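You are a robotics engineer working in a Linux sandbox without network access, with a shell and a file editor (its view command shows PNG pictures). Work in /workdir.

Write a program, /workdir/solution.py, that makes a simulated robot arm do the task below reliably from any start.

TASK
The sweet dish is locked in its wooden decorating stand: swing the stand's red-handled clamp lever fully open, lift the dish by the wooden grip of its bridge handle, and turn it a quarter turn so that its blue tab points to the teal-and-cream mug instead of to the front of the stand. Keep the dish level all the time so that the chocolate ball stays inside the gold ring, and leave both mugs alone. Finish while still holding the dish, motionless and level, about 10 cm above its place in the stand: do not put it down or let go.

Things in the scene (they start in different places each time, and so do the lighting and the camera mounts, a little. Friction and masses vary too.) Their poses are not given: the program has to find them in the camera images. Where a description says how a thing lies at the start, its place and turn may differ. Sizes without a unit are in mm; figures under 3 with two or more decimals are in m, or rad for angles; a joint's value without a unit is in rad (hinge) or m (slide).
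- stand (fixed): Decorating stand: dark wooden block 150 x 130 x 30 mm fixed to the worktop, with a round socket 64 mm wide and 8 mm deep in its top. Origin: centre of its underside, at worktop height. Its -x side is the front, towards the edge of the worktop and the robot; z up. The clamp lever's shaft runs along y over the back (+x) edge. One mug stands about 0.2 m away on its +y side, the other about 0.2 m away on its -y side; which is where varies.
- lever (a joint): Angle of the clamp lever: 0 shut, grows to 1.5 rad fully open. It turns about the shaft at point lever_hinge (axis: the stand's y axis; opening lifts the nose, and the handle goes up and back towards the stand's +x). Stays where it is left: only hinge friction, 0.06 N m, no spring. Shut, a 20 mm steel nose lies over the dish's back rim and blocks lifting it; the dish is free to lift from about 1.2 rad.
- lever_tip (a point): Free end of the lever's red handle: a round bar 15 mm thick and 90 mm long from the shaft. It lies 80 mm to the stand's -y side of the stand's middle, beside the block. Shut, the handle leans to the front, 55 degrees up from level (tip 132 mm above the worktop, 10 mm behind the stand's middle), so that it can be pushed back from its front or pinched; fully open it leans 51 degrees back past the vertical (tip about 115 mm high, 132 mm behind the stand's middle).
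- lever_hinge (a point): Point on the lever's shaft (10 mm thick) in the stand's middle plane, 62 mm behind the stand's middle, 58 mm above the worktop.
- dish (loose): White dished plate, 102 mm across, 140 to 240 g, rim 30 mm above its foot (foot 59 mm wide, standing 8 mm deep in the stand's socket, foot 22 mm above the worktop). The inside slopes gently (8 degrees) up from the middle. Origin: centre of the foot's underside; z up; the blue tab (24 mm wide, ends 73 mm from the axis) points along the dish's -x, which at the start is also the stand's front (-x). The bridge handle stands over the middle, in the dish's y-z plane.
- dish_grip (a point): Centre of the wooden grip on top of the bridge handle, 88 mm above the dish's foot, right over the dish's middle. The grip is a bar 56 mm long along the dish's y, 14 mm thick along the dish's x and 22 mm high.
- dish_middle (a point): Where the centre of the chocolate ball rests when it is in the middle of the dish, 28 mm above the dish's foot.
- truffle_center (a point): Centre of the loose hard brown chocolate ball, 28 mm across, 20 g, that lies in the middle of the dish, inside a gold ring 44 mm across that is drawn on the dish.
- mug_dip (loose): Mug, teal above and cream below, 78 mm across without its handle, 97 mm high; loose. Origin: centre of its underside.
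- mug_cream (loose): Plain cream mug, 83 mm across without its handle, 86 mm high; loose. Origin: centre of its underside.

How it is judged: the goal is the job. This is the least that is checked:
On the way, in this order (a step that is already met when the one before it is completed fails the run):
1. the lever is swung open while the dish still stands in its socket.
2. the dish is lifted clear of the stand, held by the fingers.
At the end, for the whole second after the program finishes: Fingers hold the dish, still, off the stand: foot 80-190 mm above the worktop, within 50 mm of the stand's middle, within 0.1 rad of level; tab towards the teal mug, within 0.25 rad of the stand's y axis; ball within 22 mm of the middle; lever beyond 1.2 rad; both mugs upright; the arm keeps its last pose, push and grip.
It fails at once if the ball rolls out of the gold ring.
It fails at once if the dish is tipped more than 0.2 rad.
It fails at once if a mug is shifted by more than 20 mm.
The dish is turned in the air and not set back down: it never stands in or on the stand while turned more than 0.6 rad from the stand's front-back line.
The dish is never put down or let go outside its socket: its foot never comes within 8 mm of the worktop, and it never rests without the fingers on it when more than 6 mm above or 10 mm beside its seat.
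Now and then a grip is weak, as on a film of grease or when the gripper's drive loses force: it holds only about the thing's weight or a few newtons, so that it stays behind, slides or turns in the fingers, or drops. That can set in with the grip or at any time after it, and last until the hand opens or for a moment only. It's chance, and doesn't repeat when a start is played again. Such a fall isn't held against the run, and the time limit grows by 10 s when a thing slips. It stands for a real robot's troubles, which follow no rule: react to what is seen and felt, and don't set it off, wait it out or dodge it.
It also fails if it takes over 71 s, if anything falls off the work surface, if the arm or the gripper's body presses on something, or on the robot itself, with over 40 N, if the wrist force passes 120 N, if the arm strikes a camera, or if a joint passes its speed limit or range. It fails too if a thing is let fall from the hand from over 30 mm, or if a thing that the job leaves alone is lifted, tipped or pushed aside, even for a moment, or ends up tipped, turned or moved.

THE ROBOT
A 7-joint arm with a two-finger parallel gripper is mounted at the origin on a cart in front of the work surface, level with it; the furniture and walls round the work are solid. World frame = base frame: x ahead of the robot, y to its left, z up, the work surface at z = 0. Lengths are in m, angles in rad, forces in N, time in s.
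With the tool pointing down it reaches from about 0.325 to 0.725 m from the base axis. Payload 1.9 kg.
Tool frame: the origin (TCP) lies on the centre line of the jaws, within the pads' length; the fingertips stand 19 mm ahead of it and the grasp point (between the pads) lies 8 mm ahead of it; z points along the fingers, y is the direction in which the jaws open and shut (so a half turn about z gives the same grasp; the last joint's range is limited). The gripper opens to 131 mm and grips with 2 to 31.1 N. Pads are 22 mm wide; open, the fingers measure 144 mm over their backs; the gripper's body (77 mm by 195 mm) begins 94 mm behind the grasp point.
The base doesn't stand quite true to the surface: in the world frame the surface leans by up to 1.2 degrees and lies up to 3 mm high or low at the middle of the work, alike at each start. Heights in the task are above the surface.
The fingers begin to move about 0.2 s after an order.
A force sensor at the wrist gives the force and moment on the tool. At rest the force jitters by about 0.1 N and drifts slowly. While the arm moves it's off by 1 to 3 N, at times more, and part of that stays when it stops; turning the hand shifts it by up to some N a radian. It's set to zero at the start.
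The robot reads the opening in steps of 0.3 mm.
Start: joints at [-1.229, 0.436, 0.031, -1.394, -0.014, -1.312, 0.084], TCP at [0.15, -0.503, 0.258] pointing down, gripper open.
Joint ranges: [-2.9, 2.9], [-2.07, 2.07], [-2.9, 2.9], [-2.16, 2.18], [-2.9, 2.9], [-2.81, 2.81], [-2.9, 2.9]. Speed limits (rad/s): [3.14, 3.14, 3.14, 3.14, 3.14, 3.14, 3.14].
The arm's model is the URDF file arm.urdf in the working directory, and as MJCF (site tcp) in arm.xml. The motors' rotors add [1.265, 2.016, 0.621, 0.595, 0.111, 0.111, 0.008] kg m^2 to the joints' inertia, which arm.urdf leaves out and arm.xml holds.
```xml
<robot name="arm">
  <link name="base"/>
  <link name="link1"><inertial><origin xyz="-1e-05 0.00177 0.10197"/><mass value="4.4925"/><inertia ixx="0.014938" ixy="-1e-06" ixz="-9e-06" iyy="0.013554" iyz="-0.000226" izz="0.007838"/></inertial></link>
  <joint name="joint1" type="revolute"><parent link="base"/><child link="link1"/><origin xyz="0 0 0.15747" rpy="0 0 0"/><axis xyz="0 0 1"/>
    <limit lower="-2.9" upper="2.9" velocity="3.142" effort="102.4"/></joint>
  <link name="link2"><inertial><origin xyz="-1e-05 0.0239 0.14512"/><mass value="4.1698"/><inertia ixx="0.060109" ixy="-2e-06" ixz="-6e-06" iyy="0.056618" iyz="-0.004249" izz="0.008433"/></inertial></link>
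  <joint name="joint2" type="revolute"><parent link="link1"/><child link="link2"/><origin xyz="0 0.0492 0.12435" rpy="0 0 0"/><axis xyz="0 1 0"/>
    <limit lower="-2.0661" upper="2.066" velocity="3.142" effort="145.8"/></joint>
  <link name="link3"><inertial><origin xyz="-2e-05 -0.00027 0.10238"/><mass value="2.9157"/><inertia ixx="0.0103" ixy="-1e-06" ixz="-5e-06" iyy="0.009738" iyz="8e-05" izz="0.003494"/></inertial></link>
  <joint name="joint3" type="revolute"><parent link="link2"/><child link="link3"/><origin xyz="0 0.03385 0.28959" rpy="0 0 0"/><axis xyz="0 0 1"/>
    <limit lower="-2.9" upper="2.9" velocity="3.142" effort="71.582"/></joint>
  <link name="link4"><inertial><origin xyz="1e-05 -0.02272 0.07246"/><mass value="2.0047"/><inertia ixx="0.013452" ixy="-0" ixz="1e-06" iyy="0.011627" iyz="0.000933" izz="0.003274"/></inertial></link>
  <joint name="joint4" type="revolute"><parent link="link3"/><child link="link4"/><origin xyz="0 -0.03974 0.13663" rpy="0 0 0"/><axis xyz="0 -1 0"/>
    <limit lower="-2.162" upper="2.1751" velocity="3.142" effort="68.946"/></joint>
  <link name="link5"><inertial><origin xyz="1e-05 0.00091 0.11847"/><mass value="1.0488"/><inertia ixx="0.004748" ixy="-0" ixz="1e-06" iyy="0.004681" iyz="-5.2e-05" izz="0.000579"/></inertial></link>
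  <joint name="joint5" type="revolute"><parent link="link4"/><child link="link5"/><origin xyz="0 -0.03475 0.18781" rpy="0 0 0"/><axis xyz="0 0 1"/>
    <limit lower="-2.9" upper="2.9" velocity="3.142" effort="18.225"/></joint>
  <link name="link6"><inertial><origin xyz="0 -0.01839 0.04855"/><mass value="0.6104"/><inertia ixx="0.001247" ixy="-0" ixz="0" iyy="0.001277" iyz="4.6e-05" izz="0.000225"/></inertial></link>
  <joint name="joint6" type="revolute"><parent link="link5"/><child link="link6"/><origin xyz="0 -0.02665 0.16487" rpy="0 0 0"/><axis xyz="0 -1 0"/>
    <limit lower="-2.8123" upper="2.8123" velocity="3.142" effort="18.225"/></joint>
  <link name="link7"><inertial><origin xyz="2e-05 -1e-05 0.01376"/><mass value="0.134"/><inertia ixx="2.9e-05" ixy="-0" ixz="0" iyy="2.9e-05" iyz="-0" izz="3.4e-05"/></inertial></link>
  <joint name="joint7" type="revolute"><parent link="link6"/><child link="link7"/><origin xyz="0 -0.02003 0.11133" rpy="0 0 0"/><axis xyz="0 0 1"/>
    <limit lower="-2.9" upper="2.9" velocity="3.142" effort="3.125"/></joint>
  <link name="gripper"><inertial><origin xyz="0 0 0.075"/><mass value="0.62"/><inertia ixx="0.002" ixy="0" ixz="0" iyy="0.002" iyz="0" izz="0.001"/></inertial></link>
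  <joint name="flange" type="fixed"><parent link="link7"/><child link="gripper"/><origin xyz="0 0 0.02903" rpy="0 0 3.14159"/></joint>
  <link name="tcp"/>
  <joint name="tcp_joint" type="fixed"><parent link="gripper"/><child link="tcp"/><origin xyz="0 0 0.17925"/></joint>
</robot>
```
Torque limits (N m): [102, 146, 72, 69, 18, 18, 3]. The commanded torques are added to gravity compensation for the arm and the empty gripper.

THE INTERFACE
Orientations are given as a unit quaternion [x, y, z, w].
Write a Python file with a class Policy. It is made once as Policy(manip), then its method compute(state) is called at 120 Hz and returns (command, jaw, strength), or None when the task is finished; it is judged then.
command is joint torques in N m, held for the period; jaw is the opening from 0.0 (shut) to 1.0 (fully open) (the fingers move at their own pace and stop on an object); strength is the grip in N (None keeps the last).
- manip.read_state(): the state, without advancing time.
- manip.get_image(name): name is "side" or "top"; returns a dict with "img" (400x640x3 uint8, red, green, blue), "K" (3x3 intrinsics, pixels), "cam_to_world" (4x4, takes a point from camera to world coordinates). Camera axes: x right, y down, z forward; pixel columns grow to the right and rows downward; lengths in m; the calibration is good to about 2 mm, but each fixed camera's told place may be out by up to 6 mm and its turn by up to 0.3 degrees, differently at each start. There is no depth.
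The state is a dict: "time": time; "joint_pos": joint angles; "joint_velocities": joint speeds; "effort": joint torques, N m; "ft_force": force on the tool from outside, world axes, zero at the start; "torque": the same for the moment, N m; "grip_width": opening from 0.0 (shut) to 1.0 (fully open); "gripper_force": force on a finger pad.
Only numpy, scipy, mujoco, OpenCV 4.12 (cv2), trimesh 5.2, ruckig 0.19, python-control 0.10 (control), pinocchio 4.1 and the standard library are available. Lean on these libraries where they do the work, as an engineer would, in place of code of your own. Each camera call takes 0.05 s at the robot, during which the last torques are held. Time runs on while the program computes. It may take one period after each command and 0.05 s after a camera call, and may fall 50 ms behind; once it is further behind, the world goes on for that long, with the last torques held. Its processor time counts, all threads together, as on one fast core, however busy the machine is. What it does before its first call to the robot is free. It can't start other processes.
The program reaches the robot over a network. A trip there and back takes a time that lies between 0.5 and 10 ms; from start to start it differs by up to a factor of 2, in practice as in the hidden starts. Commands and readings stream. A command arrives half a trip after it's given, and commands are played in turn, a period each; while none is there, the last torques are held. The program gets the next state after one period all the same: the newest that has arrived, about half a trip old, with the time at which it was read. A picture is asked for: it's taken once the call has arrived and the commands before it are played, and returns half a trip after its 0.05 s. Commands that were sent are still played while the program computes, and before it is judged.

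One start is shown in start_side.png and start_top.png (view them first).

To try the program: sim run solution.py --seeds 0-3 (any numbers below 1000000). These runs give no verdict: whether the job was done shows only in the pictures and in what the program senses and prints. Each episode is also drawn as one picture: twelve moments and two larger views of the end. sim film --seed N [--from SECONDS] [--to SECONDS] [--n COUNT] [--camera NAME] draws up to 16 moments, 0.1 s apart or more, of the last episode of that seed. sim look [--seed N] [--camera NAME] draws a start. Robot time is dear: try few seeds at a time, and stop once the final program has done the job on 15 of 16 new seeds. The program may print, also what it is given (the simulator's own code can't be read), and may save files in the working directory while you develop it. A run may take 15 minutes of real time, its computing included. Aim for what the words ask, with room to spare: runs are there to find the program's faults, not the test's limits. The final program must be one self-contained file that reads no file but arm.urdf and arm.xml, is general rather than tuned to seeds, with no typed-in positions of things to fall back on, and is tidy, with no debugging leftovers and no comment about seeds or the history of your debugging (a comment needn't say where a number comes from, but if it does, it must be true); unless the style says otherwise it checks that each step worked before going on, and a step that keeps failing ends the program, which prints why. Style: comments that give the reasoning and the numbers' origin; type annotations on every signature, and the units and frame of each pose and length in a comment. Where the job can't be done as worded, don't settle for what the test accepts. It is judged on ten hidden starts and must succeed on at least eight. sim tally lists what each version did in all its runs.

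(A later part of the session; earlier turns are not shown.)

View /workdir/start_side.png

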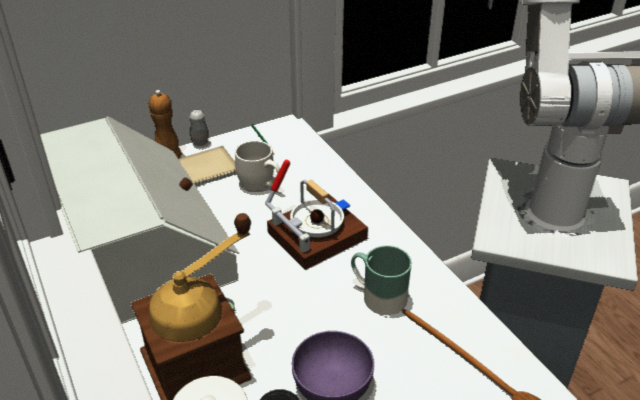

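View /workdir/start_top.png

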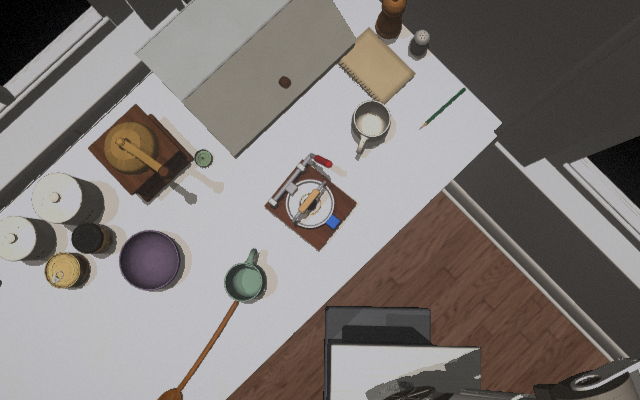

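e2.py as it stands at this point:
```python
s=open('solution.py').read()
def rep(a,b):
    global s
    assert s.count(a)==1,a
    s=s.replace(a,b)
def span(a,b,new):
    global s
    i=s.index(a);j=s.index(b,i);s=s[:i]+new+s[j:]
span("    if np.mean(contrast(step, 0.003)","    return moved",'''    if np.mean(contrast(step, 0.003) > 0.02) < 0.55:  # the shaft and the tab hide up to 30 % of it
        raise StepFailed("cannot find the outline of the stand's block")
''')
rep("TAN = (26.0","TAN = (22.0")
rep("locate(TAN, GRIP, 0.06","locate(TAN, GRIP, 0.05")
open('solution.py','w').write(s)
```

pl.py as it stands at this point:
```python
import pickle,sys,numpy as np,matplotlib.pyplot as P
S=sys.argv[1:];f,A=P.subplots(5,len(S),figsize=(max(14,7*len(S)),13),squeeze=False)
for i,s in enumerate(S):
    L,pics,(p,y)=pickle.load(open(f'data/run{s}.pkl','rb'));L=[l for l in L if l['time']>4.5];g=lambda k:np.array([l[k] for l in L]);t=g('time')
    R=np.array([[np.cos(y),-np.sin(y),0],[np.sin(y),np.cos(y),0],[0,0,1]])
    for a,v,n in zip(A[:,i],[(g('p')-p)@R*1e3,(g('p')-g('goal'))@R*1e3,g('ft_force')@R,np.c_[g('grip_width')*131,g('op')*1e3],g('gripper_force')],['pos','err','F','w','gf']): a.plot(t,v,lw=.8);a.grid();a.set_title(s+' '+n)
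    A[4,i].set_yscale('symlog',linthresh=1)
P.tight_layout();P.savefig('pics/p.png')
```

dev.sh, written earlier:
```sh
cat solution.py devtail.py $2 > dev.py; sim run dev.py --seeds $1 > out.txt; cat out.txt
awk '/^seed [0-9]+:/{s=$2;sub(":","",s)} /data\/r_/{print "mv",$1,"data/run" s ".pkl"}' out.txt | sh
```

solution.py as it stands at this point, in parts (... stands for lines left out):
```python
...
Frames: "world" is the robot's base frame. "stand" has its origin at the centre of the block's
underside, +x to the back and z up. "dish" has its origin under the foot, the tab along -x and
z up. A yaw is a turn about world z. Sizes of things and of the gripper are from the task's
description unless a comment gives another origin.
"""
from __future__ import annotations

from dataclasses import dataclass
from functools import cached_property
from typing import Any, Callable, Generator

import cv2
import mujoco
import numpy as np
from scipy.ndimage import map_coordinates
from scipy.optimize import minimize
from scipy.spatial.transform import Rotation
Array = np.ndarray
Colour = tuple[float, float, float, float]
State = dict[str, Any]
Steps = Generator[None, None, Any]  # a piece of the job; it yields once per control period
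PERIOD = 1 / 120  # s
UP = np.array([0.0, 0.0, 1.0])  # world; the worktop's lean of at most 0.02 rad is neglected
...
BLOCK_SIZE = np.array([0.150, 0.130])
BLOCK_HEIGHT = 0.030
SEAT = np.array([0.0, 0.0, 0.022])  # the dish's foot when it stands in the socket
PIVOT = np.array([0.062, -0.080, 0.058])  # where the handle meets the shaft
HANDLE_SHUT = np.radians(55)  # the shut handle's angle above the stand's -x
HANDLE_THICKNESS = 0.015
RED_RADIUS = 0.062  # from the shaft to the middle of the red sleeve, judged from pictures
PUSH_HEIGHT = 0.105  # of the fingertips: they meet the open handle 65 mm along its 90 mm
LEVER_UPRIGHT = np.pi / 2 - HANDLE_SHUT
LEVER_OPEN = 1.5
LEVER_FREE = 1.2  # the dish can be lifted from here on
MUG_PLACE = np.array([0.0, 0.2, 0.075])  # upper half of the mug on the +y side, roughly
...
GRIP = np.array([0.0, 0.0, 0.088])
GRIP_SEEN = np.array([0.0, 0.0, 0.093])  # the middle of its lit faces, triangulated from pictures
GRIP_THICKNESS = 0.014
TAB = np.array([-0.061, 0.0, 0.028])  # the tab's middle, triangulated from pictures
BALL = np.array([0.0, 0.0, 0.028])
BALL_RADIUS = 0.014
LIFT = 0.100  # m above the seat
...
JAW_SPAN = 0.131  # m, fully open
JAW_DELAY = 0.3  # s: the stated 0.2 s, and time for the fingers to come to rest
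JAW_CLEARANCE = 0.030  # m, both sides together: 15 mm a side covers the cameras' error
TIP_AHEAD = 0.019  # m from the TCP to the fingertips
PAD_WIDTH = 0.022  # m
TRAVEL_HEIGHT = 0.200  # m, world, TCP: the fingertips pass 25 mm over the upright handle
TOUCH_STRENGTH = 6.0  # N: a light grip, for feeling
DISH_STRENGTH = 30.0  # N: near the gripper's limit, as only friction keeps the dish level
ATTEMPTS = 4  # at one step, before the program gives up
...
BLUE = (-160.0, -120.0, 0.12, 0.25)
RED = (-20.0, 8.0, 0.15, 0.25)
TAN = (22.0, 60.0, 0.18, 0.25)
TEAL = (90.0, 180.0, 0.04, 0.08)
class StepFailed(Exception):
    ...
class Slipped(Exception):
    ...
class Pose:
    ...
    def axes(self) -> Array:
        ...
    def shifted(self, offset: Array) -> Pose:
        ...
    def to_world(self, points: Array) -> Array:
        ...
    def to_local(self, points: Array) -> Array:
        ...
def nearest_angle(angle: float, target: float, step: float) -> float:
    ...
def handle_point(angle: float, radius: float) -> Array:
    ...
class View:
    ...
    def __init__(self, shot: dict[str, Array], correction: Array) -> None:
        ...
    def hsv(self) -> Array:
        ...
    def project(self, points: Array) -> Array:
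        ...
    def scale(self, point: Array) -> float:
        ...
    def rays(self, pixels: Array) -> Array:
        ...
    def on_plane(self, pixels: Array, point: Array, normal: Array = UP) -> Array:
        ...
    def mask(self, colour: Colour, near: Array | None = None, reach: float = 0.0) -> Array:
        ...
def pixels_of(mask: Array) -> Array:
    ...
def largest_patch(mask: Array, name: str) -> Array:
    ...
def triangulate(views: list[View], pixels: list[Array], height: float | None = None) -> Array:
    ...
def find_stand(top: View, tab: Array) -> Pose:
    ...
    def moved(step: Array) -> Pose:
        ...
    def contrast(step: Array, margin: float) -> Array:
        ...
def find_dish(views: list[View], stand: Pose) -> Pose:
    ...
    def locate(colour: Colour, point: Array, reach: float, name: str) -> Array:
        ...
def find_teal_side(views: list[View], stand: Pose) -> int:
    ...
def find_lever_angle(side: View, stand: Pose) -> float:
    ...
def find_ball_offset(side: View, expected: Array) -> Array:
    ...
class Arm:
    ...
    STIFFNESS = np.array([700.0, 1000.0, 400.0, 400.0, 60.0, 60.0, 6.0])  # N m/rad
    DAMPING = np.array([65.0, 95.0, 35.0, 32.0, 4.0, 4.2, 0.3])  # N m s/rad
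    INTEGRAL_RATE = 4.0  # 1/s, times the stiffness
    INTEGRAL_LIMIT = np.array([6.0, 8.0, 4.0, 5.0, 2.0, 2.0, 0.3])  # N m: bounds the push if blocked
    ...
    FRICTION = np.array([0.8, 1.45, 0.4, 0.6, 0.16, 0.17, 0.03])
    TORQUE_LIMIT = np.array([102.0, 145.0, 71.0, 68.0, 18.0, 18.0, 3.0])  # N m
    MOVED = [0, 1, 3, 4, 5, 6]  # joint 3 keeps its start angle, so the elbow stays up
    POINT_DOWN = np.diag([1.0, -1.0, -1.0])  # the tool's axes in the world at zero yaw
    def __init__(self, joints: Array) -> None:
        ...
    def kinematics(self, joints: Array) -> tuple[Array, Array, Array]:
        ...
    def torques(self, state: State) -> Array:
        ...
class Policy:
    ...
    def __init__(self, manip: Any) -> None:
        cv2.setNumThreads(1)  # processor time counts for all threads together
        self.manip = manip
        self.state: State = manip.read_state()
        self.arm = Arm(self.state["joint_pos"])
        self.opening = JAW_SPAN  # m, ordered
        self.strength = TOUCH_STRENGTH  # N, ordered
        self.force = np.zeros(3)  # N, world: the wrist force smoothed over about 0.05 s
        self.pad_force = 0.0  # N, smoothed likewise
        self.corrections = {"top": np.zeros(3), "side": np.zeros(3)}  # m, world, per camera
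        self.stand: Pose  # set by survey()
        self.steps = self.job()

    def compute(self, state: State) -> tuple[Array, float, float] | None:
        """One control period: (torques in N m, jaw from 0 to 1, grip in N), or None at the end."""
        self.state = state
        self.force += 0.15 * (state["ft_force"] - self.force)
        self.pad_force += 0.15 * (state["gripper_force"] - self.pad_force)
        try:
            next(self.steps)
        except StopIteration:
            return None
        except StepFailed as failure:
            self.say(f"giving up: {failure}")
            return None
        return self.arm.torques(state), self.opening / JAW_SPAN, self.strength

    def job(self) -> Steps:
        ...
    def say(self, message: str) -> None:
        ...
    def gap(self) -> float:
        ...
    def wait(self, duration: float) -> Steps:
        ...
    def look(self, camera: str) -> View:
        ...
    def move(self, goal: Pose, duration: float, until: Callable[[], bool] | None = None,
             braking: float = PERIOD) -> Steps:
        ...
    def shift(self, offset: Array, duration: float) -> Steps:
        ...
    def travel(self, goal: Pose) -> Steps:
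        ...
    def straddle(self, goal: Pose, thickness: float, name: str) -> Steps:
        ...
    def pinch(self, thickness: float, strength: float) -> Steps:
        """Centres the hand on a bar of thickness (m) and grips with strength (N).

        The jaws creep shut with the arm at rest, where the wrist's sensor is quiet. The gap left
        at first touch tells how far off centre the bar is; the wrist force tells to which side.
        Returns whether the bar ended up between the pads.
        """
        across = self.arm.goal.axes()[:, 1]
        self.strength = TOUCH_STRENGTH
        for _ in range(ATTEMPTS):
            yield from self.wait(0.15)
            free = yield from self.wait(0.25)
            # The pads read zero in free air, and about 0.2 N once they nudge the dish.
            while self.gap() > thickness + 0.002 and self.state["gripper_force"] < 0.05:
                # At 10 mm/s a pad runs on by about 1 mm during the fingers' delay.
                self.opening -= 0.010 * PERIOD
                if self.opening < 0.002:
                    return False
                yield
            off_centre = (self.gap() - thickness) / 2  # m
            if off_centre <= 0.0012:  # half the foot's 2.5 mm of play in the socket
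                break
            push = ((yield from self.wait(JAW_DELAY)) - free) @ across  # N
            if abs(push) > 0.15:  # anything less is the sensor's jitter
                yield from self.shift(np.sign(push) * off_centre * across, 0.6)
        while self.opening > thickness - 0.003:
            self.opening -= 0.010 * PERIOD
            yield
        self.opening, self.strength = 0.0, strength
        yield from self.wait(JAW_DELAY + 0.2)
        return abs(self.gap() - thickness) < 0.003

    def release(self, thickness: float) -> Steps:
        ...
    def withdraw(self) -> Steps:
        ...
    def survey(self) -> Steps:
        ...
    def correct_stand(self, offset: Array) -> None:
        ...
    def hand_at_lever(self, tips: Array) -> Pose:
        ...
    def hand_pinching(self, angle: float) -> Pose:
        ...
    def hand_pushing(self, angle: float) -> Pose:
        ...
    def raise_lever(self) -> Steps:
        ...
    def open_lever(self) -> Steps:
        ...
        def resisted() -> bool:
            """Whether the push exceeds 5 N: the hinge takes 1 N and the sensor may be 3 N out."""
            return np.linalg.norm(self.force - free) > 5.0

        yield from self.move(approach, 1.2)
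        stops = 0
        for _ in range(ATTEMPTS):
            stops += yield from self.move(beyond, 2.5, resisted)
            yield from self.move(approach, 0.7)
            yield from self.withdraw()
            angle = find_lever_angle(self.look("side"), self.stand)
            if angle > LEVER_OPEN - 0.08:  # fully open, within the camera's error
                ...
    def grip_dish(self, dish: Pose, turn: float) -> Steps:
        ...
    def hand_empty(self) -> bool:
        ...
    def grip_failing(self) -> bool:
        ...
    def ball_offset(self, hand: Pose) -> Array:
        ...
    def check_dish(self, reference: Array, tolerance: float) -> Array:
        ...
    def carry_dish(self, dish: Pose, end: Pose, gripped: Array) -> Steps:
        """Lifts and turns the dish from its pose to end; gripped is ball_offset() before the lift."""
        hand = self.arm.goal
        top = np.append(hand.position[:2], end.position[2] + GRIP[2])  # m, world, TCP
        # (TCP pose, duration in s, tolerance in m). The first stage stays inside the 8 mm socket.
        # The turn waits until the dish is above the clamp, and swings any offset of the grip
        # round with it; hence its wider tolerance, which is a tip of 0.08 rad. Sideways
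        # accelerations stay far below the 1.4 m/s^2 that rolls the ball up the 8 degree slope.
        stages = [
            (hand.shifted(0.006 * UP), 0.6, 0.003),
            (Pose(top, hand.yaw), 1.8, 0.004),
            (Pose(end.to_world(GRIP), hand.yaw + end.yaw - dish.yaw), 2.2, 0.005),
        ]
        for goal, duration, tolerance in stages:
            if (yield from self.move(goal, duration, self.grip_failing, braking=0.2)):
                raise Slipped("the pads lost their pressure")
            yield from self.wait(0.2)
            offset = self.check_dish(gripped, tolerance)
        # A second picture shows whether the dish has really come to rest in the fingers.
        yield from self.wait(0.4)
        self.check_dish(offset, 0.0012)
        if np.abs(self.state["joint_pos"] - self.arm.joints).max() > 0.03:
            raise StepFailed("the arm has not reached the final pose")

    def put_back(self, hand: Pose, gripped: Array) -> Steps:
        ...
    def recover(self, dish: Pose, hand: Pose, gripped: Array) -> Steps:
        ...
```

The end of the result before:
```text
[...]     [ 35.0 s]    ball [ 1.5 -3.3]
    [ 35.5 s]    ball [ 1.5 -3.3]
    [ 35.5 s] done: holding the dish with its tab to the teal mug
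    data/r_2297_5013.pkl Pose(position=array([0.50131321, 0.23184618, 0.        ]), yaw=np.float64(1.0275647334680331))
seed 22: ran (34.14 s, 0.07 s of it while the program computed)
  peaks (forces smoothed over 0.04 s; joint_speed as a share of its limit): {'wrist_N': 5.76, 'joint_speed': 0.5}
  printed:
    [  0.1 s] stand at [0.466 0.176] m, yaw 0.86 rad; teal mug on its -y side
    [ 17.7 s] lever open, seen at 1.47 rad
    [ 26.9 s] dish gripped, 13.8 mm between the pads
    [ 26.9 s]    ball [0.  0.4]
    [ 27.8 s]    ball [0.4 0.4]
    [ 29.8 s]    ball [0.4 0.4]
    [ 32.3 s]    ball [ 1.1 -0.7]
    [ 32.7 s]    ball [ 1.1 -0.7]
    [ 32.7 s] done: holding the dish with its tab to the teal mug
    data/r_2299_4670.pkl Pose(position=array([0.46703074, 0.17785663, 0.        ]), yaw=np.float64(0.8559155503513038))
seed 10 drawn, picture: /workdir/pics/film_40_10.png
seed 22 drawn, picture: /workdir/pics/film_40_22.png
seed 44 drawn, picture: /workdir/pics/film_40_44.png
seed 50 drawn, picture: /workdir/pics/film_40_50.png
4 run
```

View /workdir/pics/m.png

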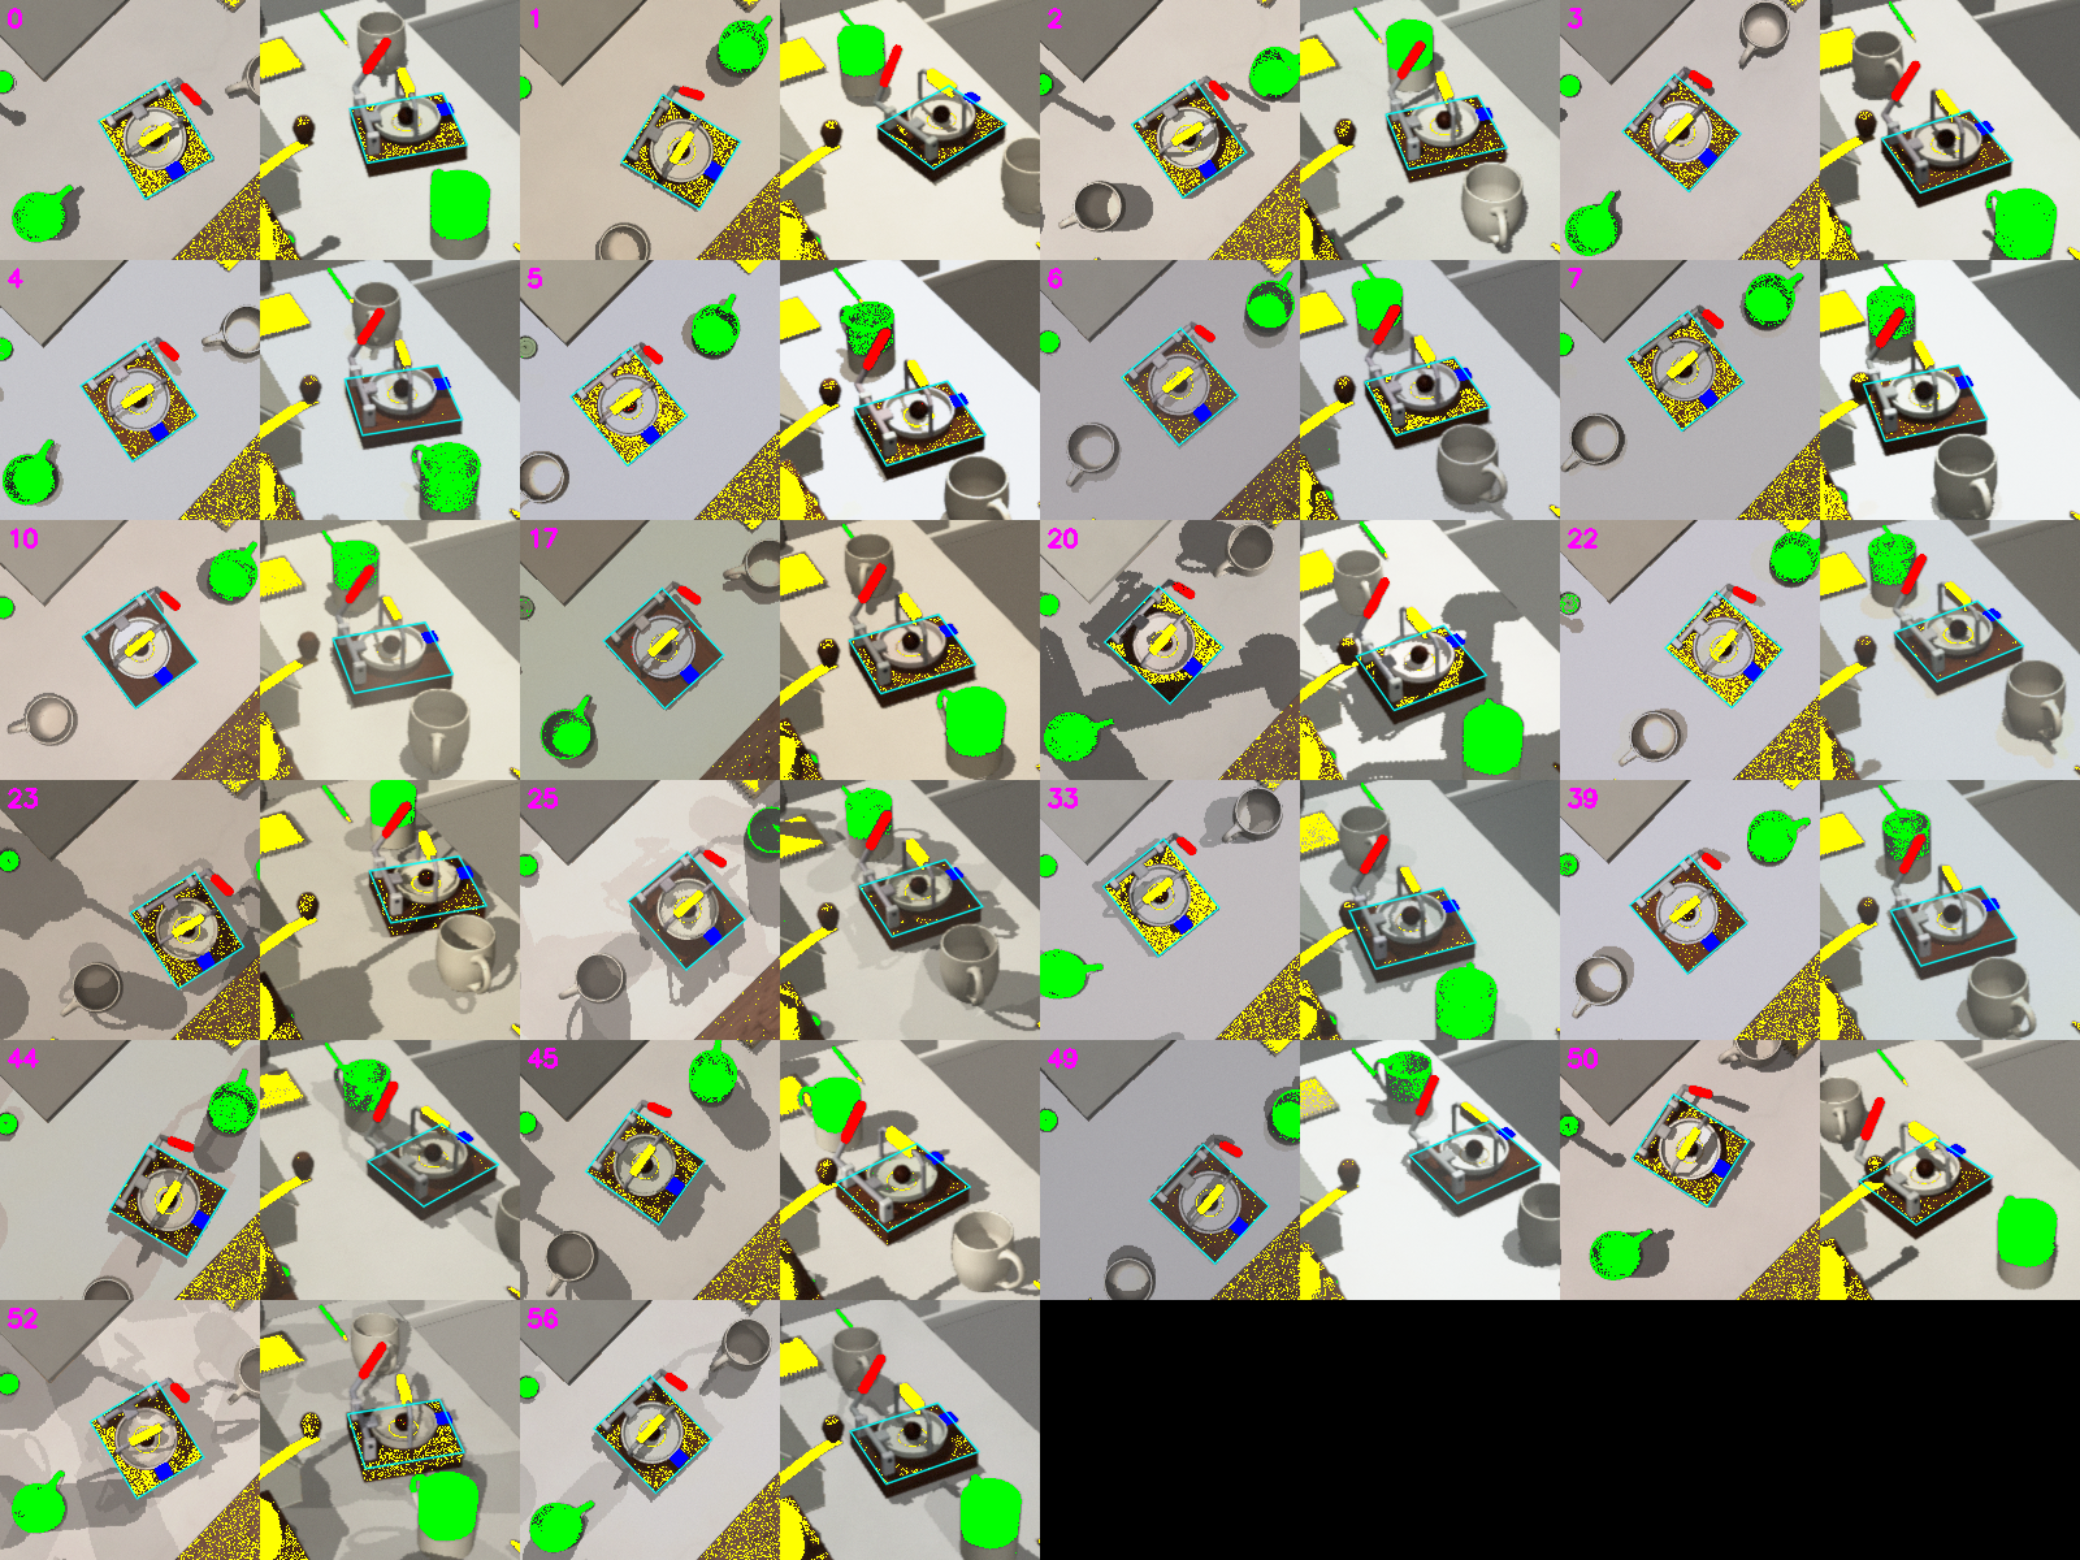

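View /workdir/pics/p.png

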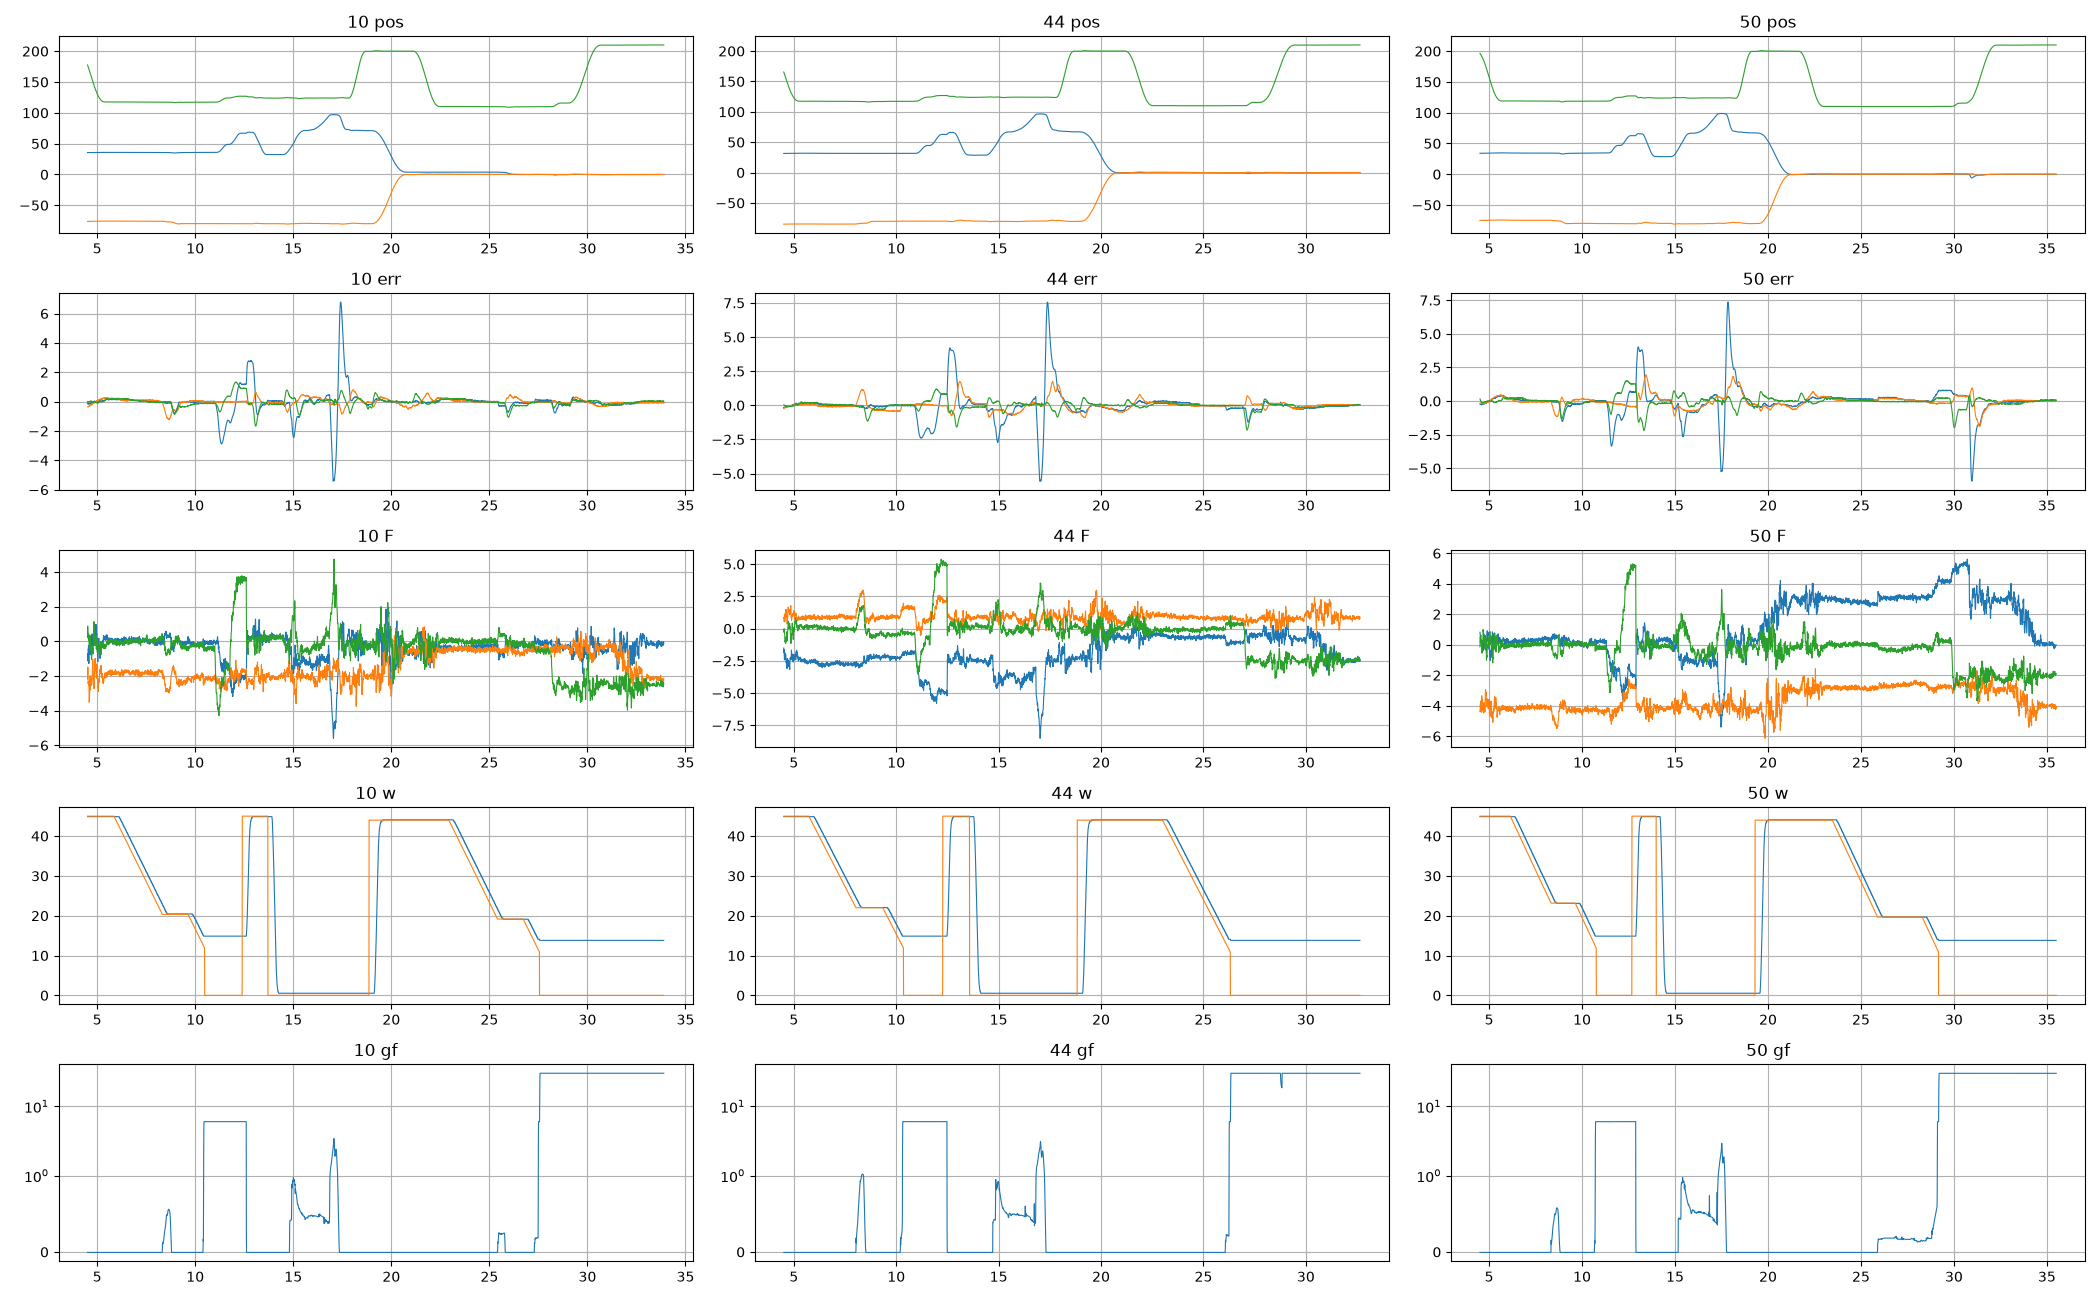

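```bash
cd /workdir; cat ed.py - > e2.py <<'E'
rep('''            yield from self.wait(0.15)
            free = yield from self.wait(0.25)
''','''            yield from self.wait(0.4)
''')
span("            push = ((yield","        while self.opening > thickness - 0.003",'''            # The dish yields at 0.35 N, as much as the sensor drifts in a few seconds, so the
            # force is compared with that just before the touch.
            free = np.mean(self.recent_forces, axis=0)
            push = ((yield from self.wait(JAW_DELAY)) - free) @ across  # N
            if abs(push) > 0.15:
                yield from self.shift(np.sign(push) * off_centre * across, 0.6)
            else:  # lost in the sensor's jitter: back off and touch again
                self.opening += 0.008
''')
rep('''        self.corrections = {''','''        self.recent_forces: deque[Array] = deque(maxlen=36)  # N, world: the last 0.3 s, unsmoothed
        self.corrections = {''')
rep('''        self.pad_force +=''','''        self.recent_forces.append(state["ft_force"])
        self.pad_force +=''')
rep("from dataclasses","from collections import deque\nfrom dataclasses")
rep("LEVER_OPEN - 0.08","LEVER_OPEN - 0.1")
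open('solution.py','w').write(s)
E
python3 e2.py
cat > inj.py <<'E'
def inject(s,r):
    t,j,f=r; z=s.arm.goal.position[2]
    if not hasattr(s,'k'): s.k=None
    if not hasattr(s,'stand'): return r
    mode={10:0,7:1,5:2,8:3}.get(round(s.stand.yaw*10),0) if not hasattr(s,'mode') else s.mode
    s.mode=mode
    if s.k is None and f==30 and (z>.15 if mode in(0,3) else abs(s.arm.speeds[6])>1.2): s.k=0; s.say(f'INJECT {mode}')
    if s.k is not None:
        s.k+=1
        if j>.2: s.k=10**6
        if mode in(0,1) and s.k<N[mode]: j=.0155/.131
        if mode==2 and s.k<10**6: f=2
        if mode==3 and s.k<30: j=.017/.131
    return t,j,f
N=[9,9]
E
sh dev.sh 50,17,52,20 inj.py; python3 pl.py 50 17 52 20
```

View /workdir/pics/p.png

```text
seed 50: ran (49.27 s, 0.14 s of it while the program computed)
  peaks (forces smoothed over 0.04 s; joint_speed as a share of its limit): {'wrist_N': 5.81, 'joint_speed': 0.46}
  printed:
    [  0.1 s] stand at [0.497 0.235] m, yaw 1.03 rad; teal mug on its +y side
    [ 19.4 s] lever open, seen at 1.46 rad
    [ 28.6 s] dish gripped, 13.8 mm between the pads
    [ 28.6 s]    ball [-0.8 -1.5]
    [ 29.5 s]    ball [-0.8 -1.5]
    [ 30.3 s] INJECT 0
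    [ 30.7 s] the dish slipped: the pads lost their pressure
    [ 34.3 s] dish found [ 0.    -0.004 -0.003] m from its seat, turned by -0.25 rad
    [ 42.0 s] dish gripped, 13.5 mm between the pads
    [ 42.0 s]    ball [ 0.4 -2.7]
    [ 42.9 s]    ball [ 0.8 -2.7]
    [ 44.9 s]    ball [ 0.7 -2.9]
    [ 47.4 s]    ball [-2.9 -3.3]
    [ 47.8 s]    ball [-2.9 -2.9]
    [ 47.8 s] done: holding the dish with its tab to the teal mug
    data/r_2401_5033.pkl Pose(position=array([0.50334327, 0.23531652, 0.        ]), yaw=np.float64(1.0275647334680331))
seed 17: ran (56.17 s, 0.13 s of it while the program computed)
  peaks (forces smoothed over 0.04 s; joint_speed as a share of its limit): {'wrist_N': 6.2, 'joint_speed': 0.45}
  printed:
    [  0.1 s] stand at [0.466 0.21 ] m, yaw 0.72 rad; teal mug on its +y side
    [ 19.1 s] lever open, seen at 1.48 rad
    [ 28.4 s] dish gripped, 13.8 mm between the pads
    [ 28.4 s]    ball [ 1.2 -1.2]
    [ 29.2 s]    ball [ 1.2 -1.2]
    [ 31.3 s]    ball [ 1.1 -1.1]
    [ 32.1 s] INJECT 1
    [ 32.6 s] the dish slipped: the pads lost their pressure
    [ 34.9 s] dish found [-0.001 -0.002 -0.001] m from its seat, turned by -1.01 rad
    [ 42.5 s] dish gripped, 13.8 mm between the pads
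    [ 42.5 s]    ball [-0.4 -1.2]
    [ 42.8 s] the dish slipped: the pads lost their pressure
    [ 43.5 s]    ball [-0.4 -1.2]
    [ 48.9 s] dish gripped, 13.8 mm between the pads
    [ 48.9 s]    ball [-0.4 -1.2]
    [ 49.7 s]    ball [-0.4 -1.2]
    [ 51.8 s]    ball [-0.7 -1.1]
    [ 54.2 s]    ball [ 0.4 -1.1]
    [ 54.7 s]    ball [ 0.4 -1.1]
    [ 54.7 s] done: holding the dish with its tab to the teal mug
    data/r_2404_4696.pkl Pose(position=array([0.46960065, 0.20990361, 0.        ]), yaw=np.float64(0.7171548068912349))
seed 52: ran (48.93 s, 0.12 s of it while the program computed)
  peaks (forces smoothed over 0.04 s; joint_speed as a share of its limit): {'wrist_N': 6.35, 'joint_speed': 0.43}
  printed:
    [  0.1 s] stand at [0.447 0.204] m, yaw 0.54 rad; teal mug on its +y side
    [ 18.9 s] lever open, seen at 1.47 rad
    [ 28.1 s] dish gripped, 13.8 mm between the pads
    [ 28.1 s]    ball [-2.8 -0.8]
    [ 29.0 s]    ball [-2.7 -0.8]
    [ 31.0 s]    ball [-2.3 -1.1]
    [ 32.0 s] INJECT 2
    [ 32.2 s] the dish slipped: the pads lost their pressure
    [ 36.3 s]    ball [-2.8 -0.8]
    [ 41.6 s] dish gripped, 13.8 mm between the pads
    [ 41.6 s]    ball [-2.8 -0.8]
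    [ 42.5 s]    ball [-2.7  0.4]
    [ 44.5 s]    ball [-2.3 -1.1]
    [ 47.0 s]    ball [-2.3 -2.3]
    [ 47.5 s]    ball [-2.3 -1.9]
    [ 47.5 s] done: holding the dish with its tab to the teal mug
    data/r_2406_4454.pkl Pose(position=array([0.44546714, 0.2091543 , 0.        ]), yaw=np.float64(0.5413895707998821))
seed 20: ran (66.68 s, 0.23 s of it while the program computed)
  peaks (forces smoothed over 0.04 s; joint_speed as a share of its limit): {'wrist_N': 6.14, 'joint_speed': 0.45}
  printed:
    [  0.7 s] stand at [0.474 0.243] m, yaw 0.80 rad; teal mug on its +y side
    [ 19.8 s] lever open, seen at 1.47 rad
    [ 29.1 s] dish gripped, 13.8 mm between the pads
    [ 29.1 s]    ball [-1.5 -0.4]
    [ 30.0 s]    ball [-1.5 -0.4]
    [ 30.8 s] INJECT 3
    [ 31.2 s] the dish slipped: the pads lost their pressure
    [ 35.3 s] dish found [-0.002  0.001 -0.001] m from its seat, turned by 0.06 rad
    [ 43.0 s] dish gripped, 13.8 mm between the pads
    [ 43.0 s]    ball [-1.1 -0.8]
    [ 43.9 s]    ball [-0.8 -0.4]
    [ 45.9 s]    ball [ 0.4 22.6]
    [ 45.9 s] the dish slipped: the ball has moved 23.4 mm relative to the hand
    [ 47.6 s]    ball [-0.8 -0.4]
    [ 53.0 s] dish gripped, 14.1 mm between the pads
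    [ 53.0 s]    ball [-0.8 -0.4]
    [ 53.3 s] the dish slipped: the pads lost their pressure
    [ 53.9 s]    ball [-0.8 -0.4]
    [ 59.3 s] dish gripped, 13.8 mm between the pads
    [ 59.3 s]    ball [-0.8 -0.4]
    [ 60.1 s]    ball [-0.8  0.4]
    [ 62.2 s]    ball [-0.7 -0.7]
    [ 64.7 s]    ball [-1.5 -0.7]
    [ 65.1 s]    ball [-1.5 -1.1]
    [ 65.1 s] done: holding the dish with its tab to the teal mug
    data/r_2408_4706.pkl Pose(position=array([0.47066312, 0.24888887, 0.        ]), yaw=np.float64(0.7969909240800781))
seed 17 drawn, picture: /workdir/pics/film_44_17.png
seed 20 drawn, picture: /workdir/pics/film_44_20.png
seed 50 drawn, picture: /workdir/pics/film_44_50.png
seed 52 drawn, picture: /workdir/pics/film_44_52.png
4 run
```

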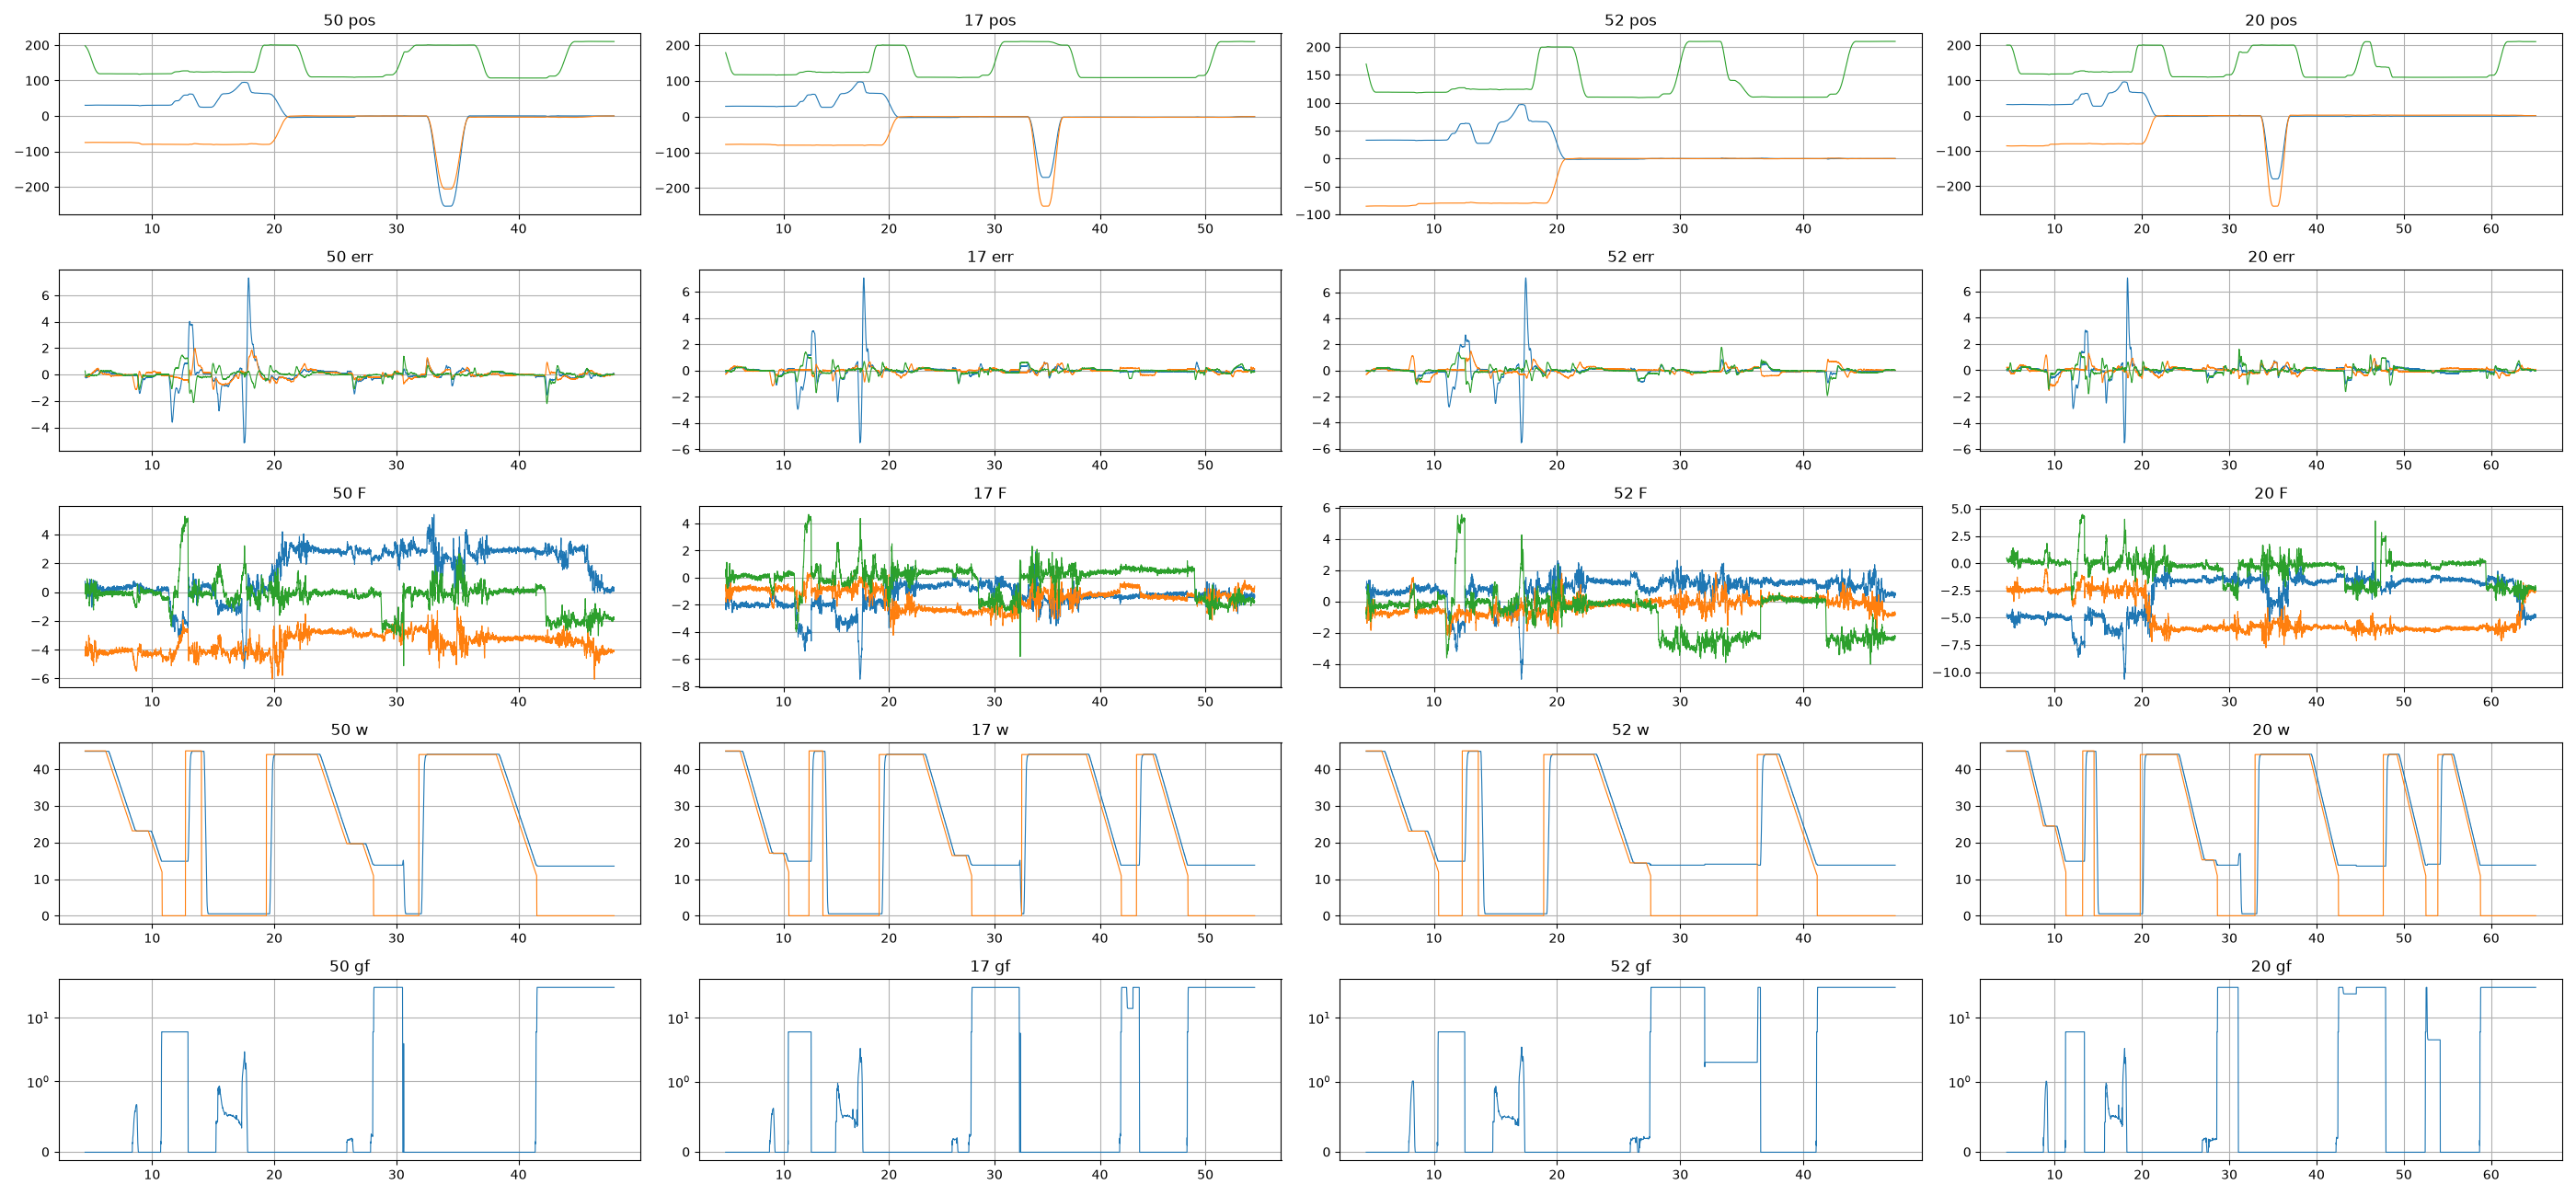

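```bash
cd /workdir; cat > marg.py <<'E'
import pickle,glob,numpy as np,solution as S,cv2
def V(x):
    t,c,im,K,R,o,g=x;T=np.eye(4);T[:3,:3]=R;T[:3,3]=o;return S.View(dict(img=im,K=K,cam_to_world=T),0)
def area(m):
    try: return len(S.largest_patch(m,''))
    except S.StepFailed: return 0
L,pics,(p,y)=pickle.load(open('data/run20.pkl','rb'))
for x in pics[:6]: v=V(x);print(x[1],area(v.mask(S.BLUE)),area(v.mask(S.RED)))
u,w=v.project(S.Pose(p,y).to_world(S.SEAT+S.TAB)).round().astype(int);print(v.rgb[w-1,u-6:u+7].T,v.hsv[w-1,u-6:u+7].T.round(2))
for f in sorted(glob.glob('data/s*.pkl')):
    d=pickle.load(open(f,'rb'));print(f[5:-4],[(area(v.mask(S.BLUE)),cv2.countNonZero(v.mask(S.BLUE)),area(v.mask(S.RED))) for v in(S.View(d[n],0) for n in('top','side'))])
r=[]
for i in range(1,49):
    v=S.View(dict(d['side'],img=cv2.imread(f'pics/look_{i}.png')[...,::-1].copy()),0);r.append((area(v.mask(S.BLUE)),cv2.countNonZero(v.mask(S.BLUE)),area(v.mask(S.RED))))
print(sorted(r))
B=[];mm=cv2.minMaxLoc
def spy(m): o=mm(m);B.append(o[1]);return o
cv2.minMaxLoc=spy
for f in sorted(glob.glob('data/run*.pkl')):
    L,pics,(p,y)=pickle.load(open(f,'rb'));B.clear();n=[]
    for x in pics:
        if x[1]=='side' and np.linalg.norm(x[6][:2]-p[:2])<.02: S.find_ball_offset(V(x),x[6]-S.GRIP+S.BALL)
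        if x[1]=='side': n.append(cv2.countNonZero(V(x).mask(S.RED,S.Pose(p,y).to_world(S.PIVOT),.1)))
    print(f,round(min(B),2),min(n))
E
python3 marg.py
```

```text
top 123 113
side 97 239
top 126 113
side 97 241
top 125 113
side 97 243
[[212 200  94  38  29  31  33  25  27  36  56  74  86]
 [213 213 138  95  89  89  88  75  68  64  74  87  94]
 [225 239 226 209 203 200 189 173 153 133 123 118 108]] [[2.3680e+02 2.2272e+02 2.2084e+02 2.2061e+02 2.1991e+02 2.2001e+02
  2.1948e+02 2.2032e+02 2.2107e+02 2.2327e+02 2.2461e+02 2.2341e+02
  2.2062e+02]
 [8.0000e-02 1.8000e-01 5.9000e-01 8.2000e-01 8.6000e-01 8.5000e-01
  8.3000e-01 8.6000e-01 8.3000e-01 7.4000e-01 5.6000e-01 3.9000e-01
  2.2000e-01]
 [9.6000e-01 1.0200e+00 9.7000e-01 8.9000e-01 8.7000e-01 8.5000e-01
  8.1000e-01 7.4000e-01 6.5000e-01 5.7000e-01 5.3000e-01 5.0000e-01
  4.6000e-01]]
s0 [(130, 132, 142), (96, 98, 237)]
s1 [(123, 125, 124), (80, 81, 231)]
s10 [(123, 124, 114), (89, 91, 231)]
s17 [(125, 126, 128), (93, 96, 259)]
s2 [(118, 119, 122), (98, 101, 226)]
s20 [(123, 126, 102), (96, 100, 238)]
s22 [(117, 120, 128), (87, 88, 230)]
s23 [(119, 121, 142), (98, 100, 212)]
s25 [(120, 121, 120), (86, 87, 247)]
s3 [(120, 121, 131), (99, 101, 244)]
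s33 [(121, 121, 112), (99, 101, 232)]
s39 [(121, 121, 111), (94, 96, 227)]
s4 [(123, 123, 122), (95, 97, 227)]
s44 [(123, 125, 140), (80, 82, 238)]
s45 [(122, 123, 122), (85, 88, 276)]
s49 [(118, 120, 117), (82, 83, 213)]
s5 [(121, 123, 113), (108, 108, 265)]
s50 [(125, 126, 123), (91, 93, 264)]
s52 [(125, 127, 131), (103, 106, 233)]
s56 [(120, 120, 131), (95, 96, 252)]
s6 [(121, 122, 112), (97, 99, 251)]
s7 [(126, 126, 131), (100, 103, 265)]
[(71, 71, 234), (77, 77, 241), (80, 82, 233), (81, 82, 238), (82, 83, 212), (83, 83, 219), (83, 86, 277), (85, 86, 250), (85, 87, 223), (86, 88, 237), (86, 90, 219), (87, 88, 227), (87, 89, 248), (88, 88, 232), (88, 90, 239), (89, 90, 241), (89, 91, 224), (90, 91, 236), (90, 91, 239), (90, 92, 239), (91, 91, 241), (91, 92, 243), (91, 92, 259), (91, 93, 241), (93, 95, 250), (93, 95, 265), (93, 96, 240), (93, 96, 259), (94, 96, 227), (94, 96, 236), (94, 96, 247), (95, 97, 229), (95, 97, 245), (96, 96, 266), (96, 97, 246), (96, 97, 253), (96, 98, 221), (97, 99, 215), (97, 99, 238), (99, 100, 245), (99, 103, 241), (100, 101, 243), (100, 102, 229), (100, 103, 240), (102, 103, 248), (103, 106, 233), (106, 108, 275), (108, 111, 283)]
data/run0.pkl 0.89 219
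data/run1.pkl 0.87 193
data/run10.pkl 0.78 194
data/run11.pkl 0.83 206
data/run17.pkl 0.9 231
data/run2.pkl 0.84 220
data/run20.pkl 0.88 240
data/run22.pkl 0.86 193
data/run3.pkl 0.89 196
data/run4.pkl 0.85 200
data/run44.pkl 0.91 173
data/run5.pkl 0.87 215
data/run50.pkl 0.91 213
data/run52.pkl 0.77 229
data/run6.pkl 0.89 220
data/run7.pkl 0.8 215
data/run8.pkl 0.9 178
data/run9.pkl 0.9 165
```

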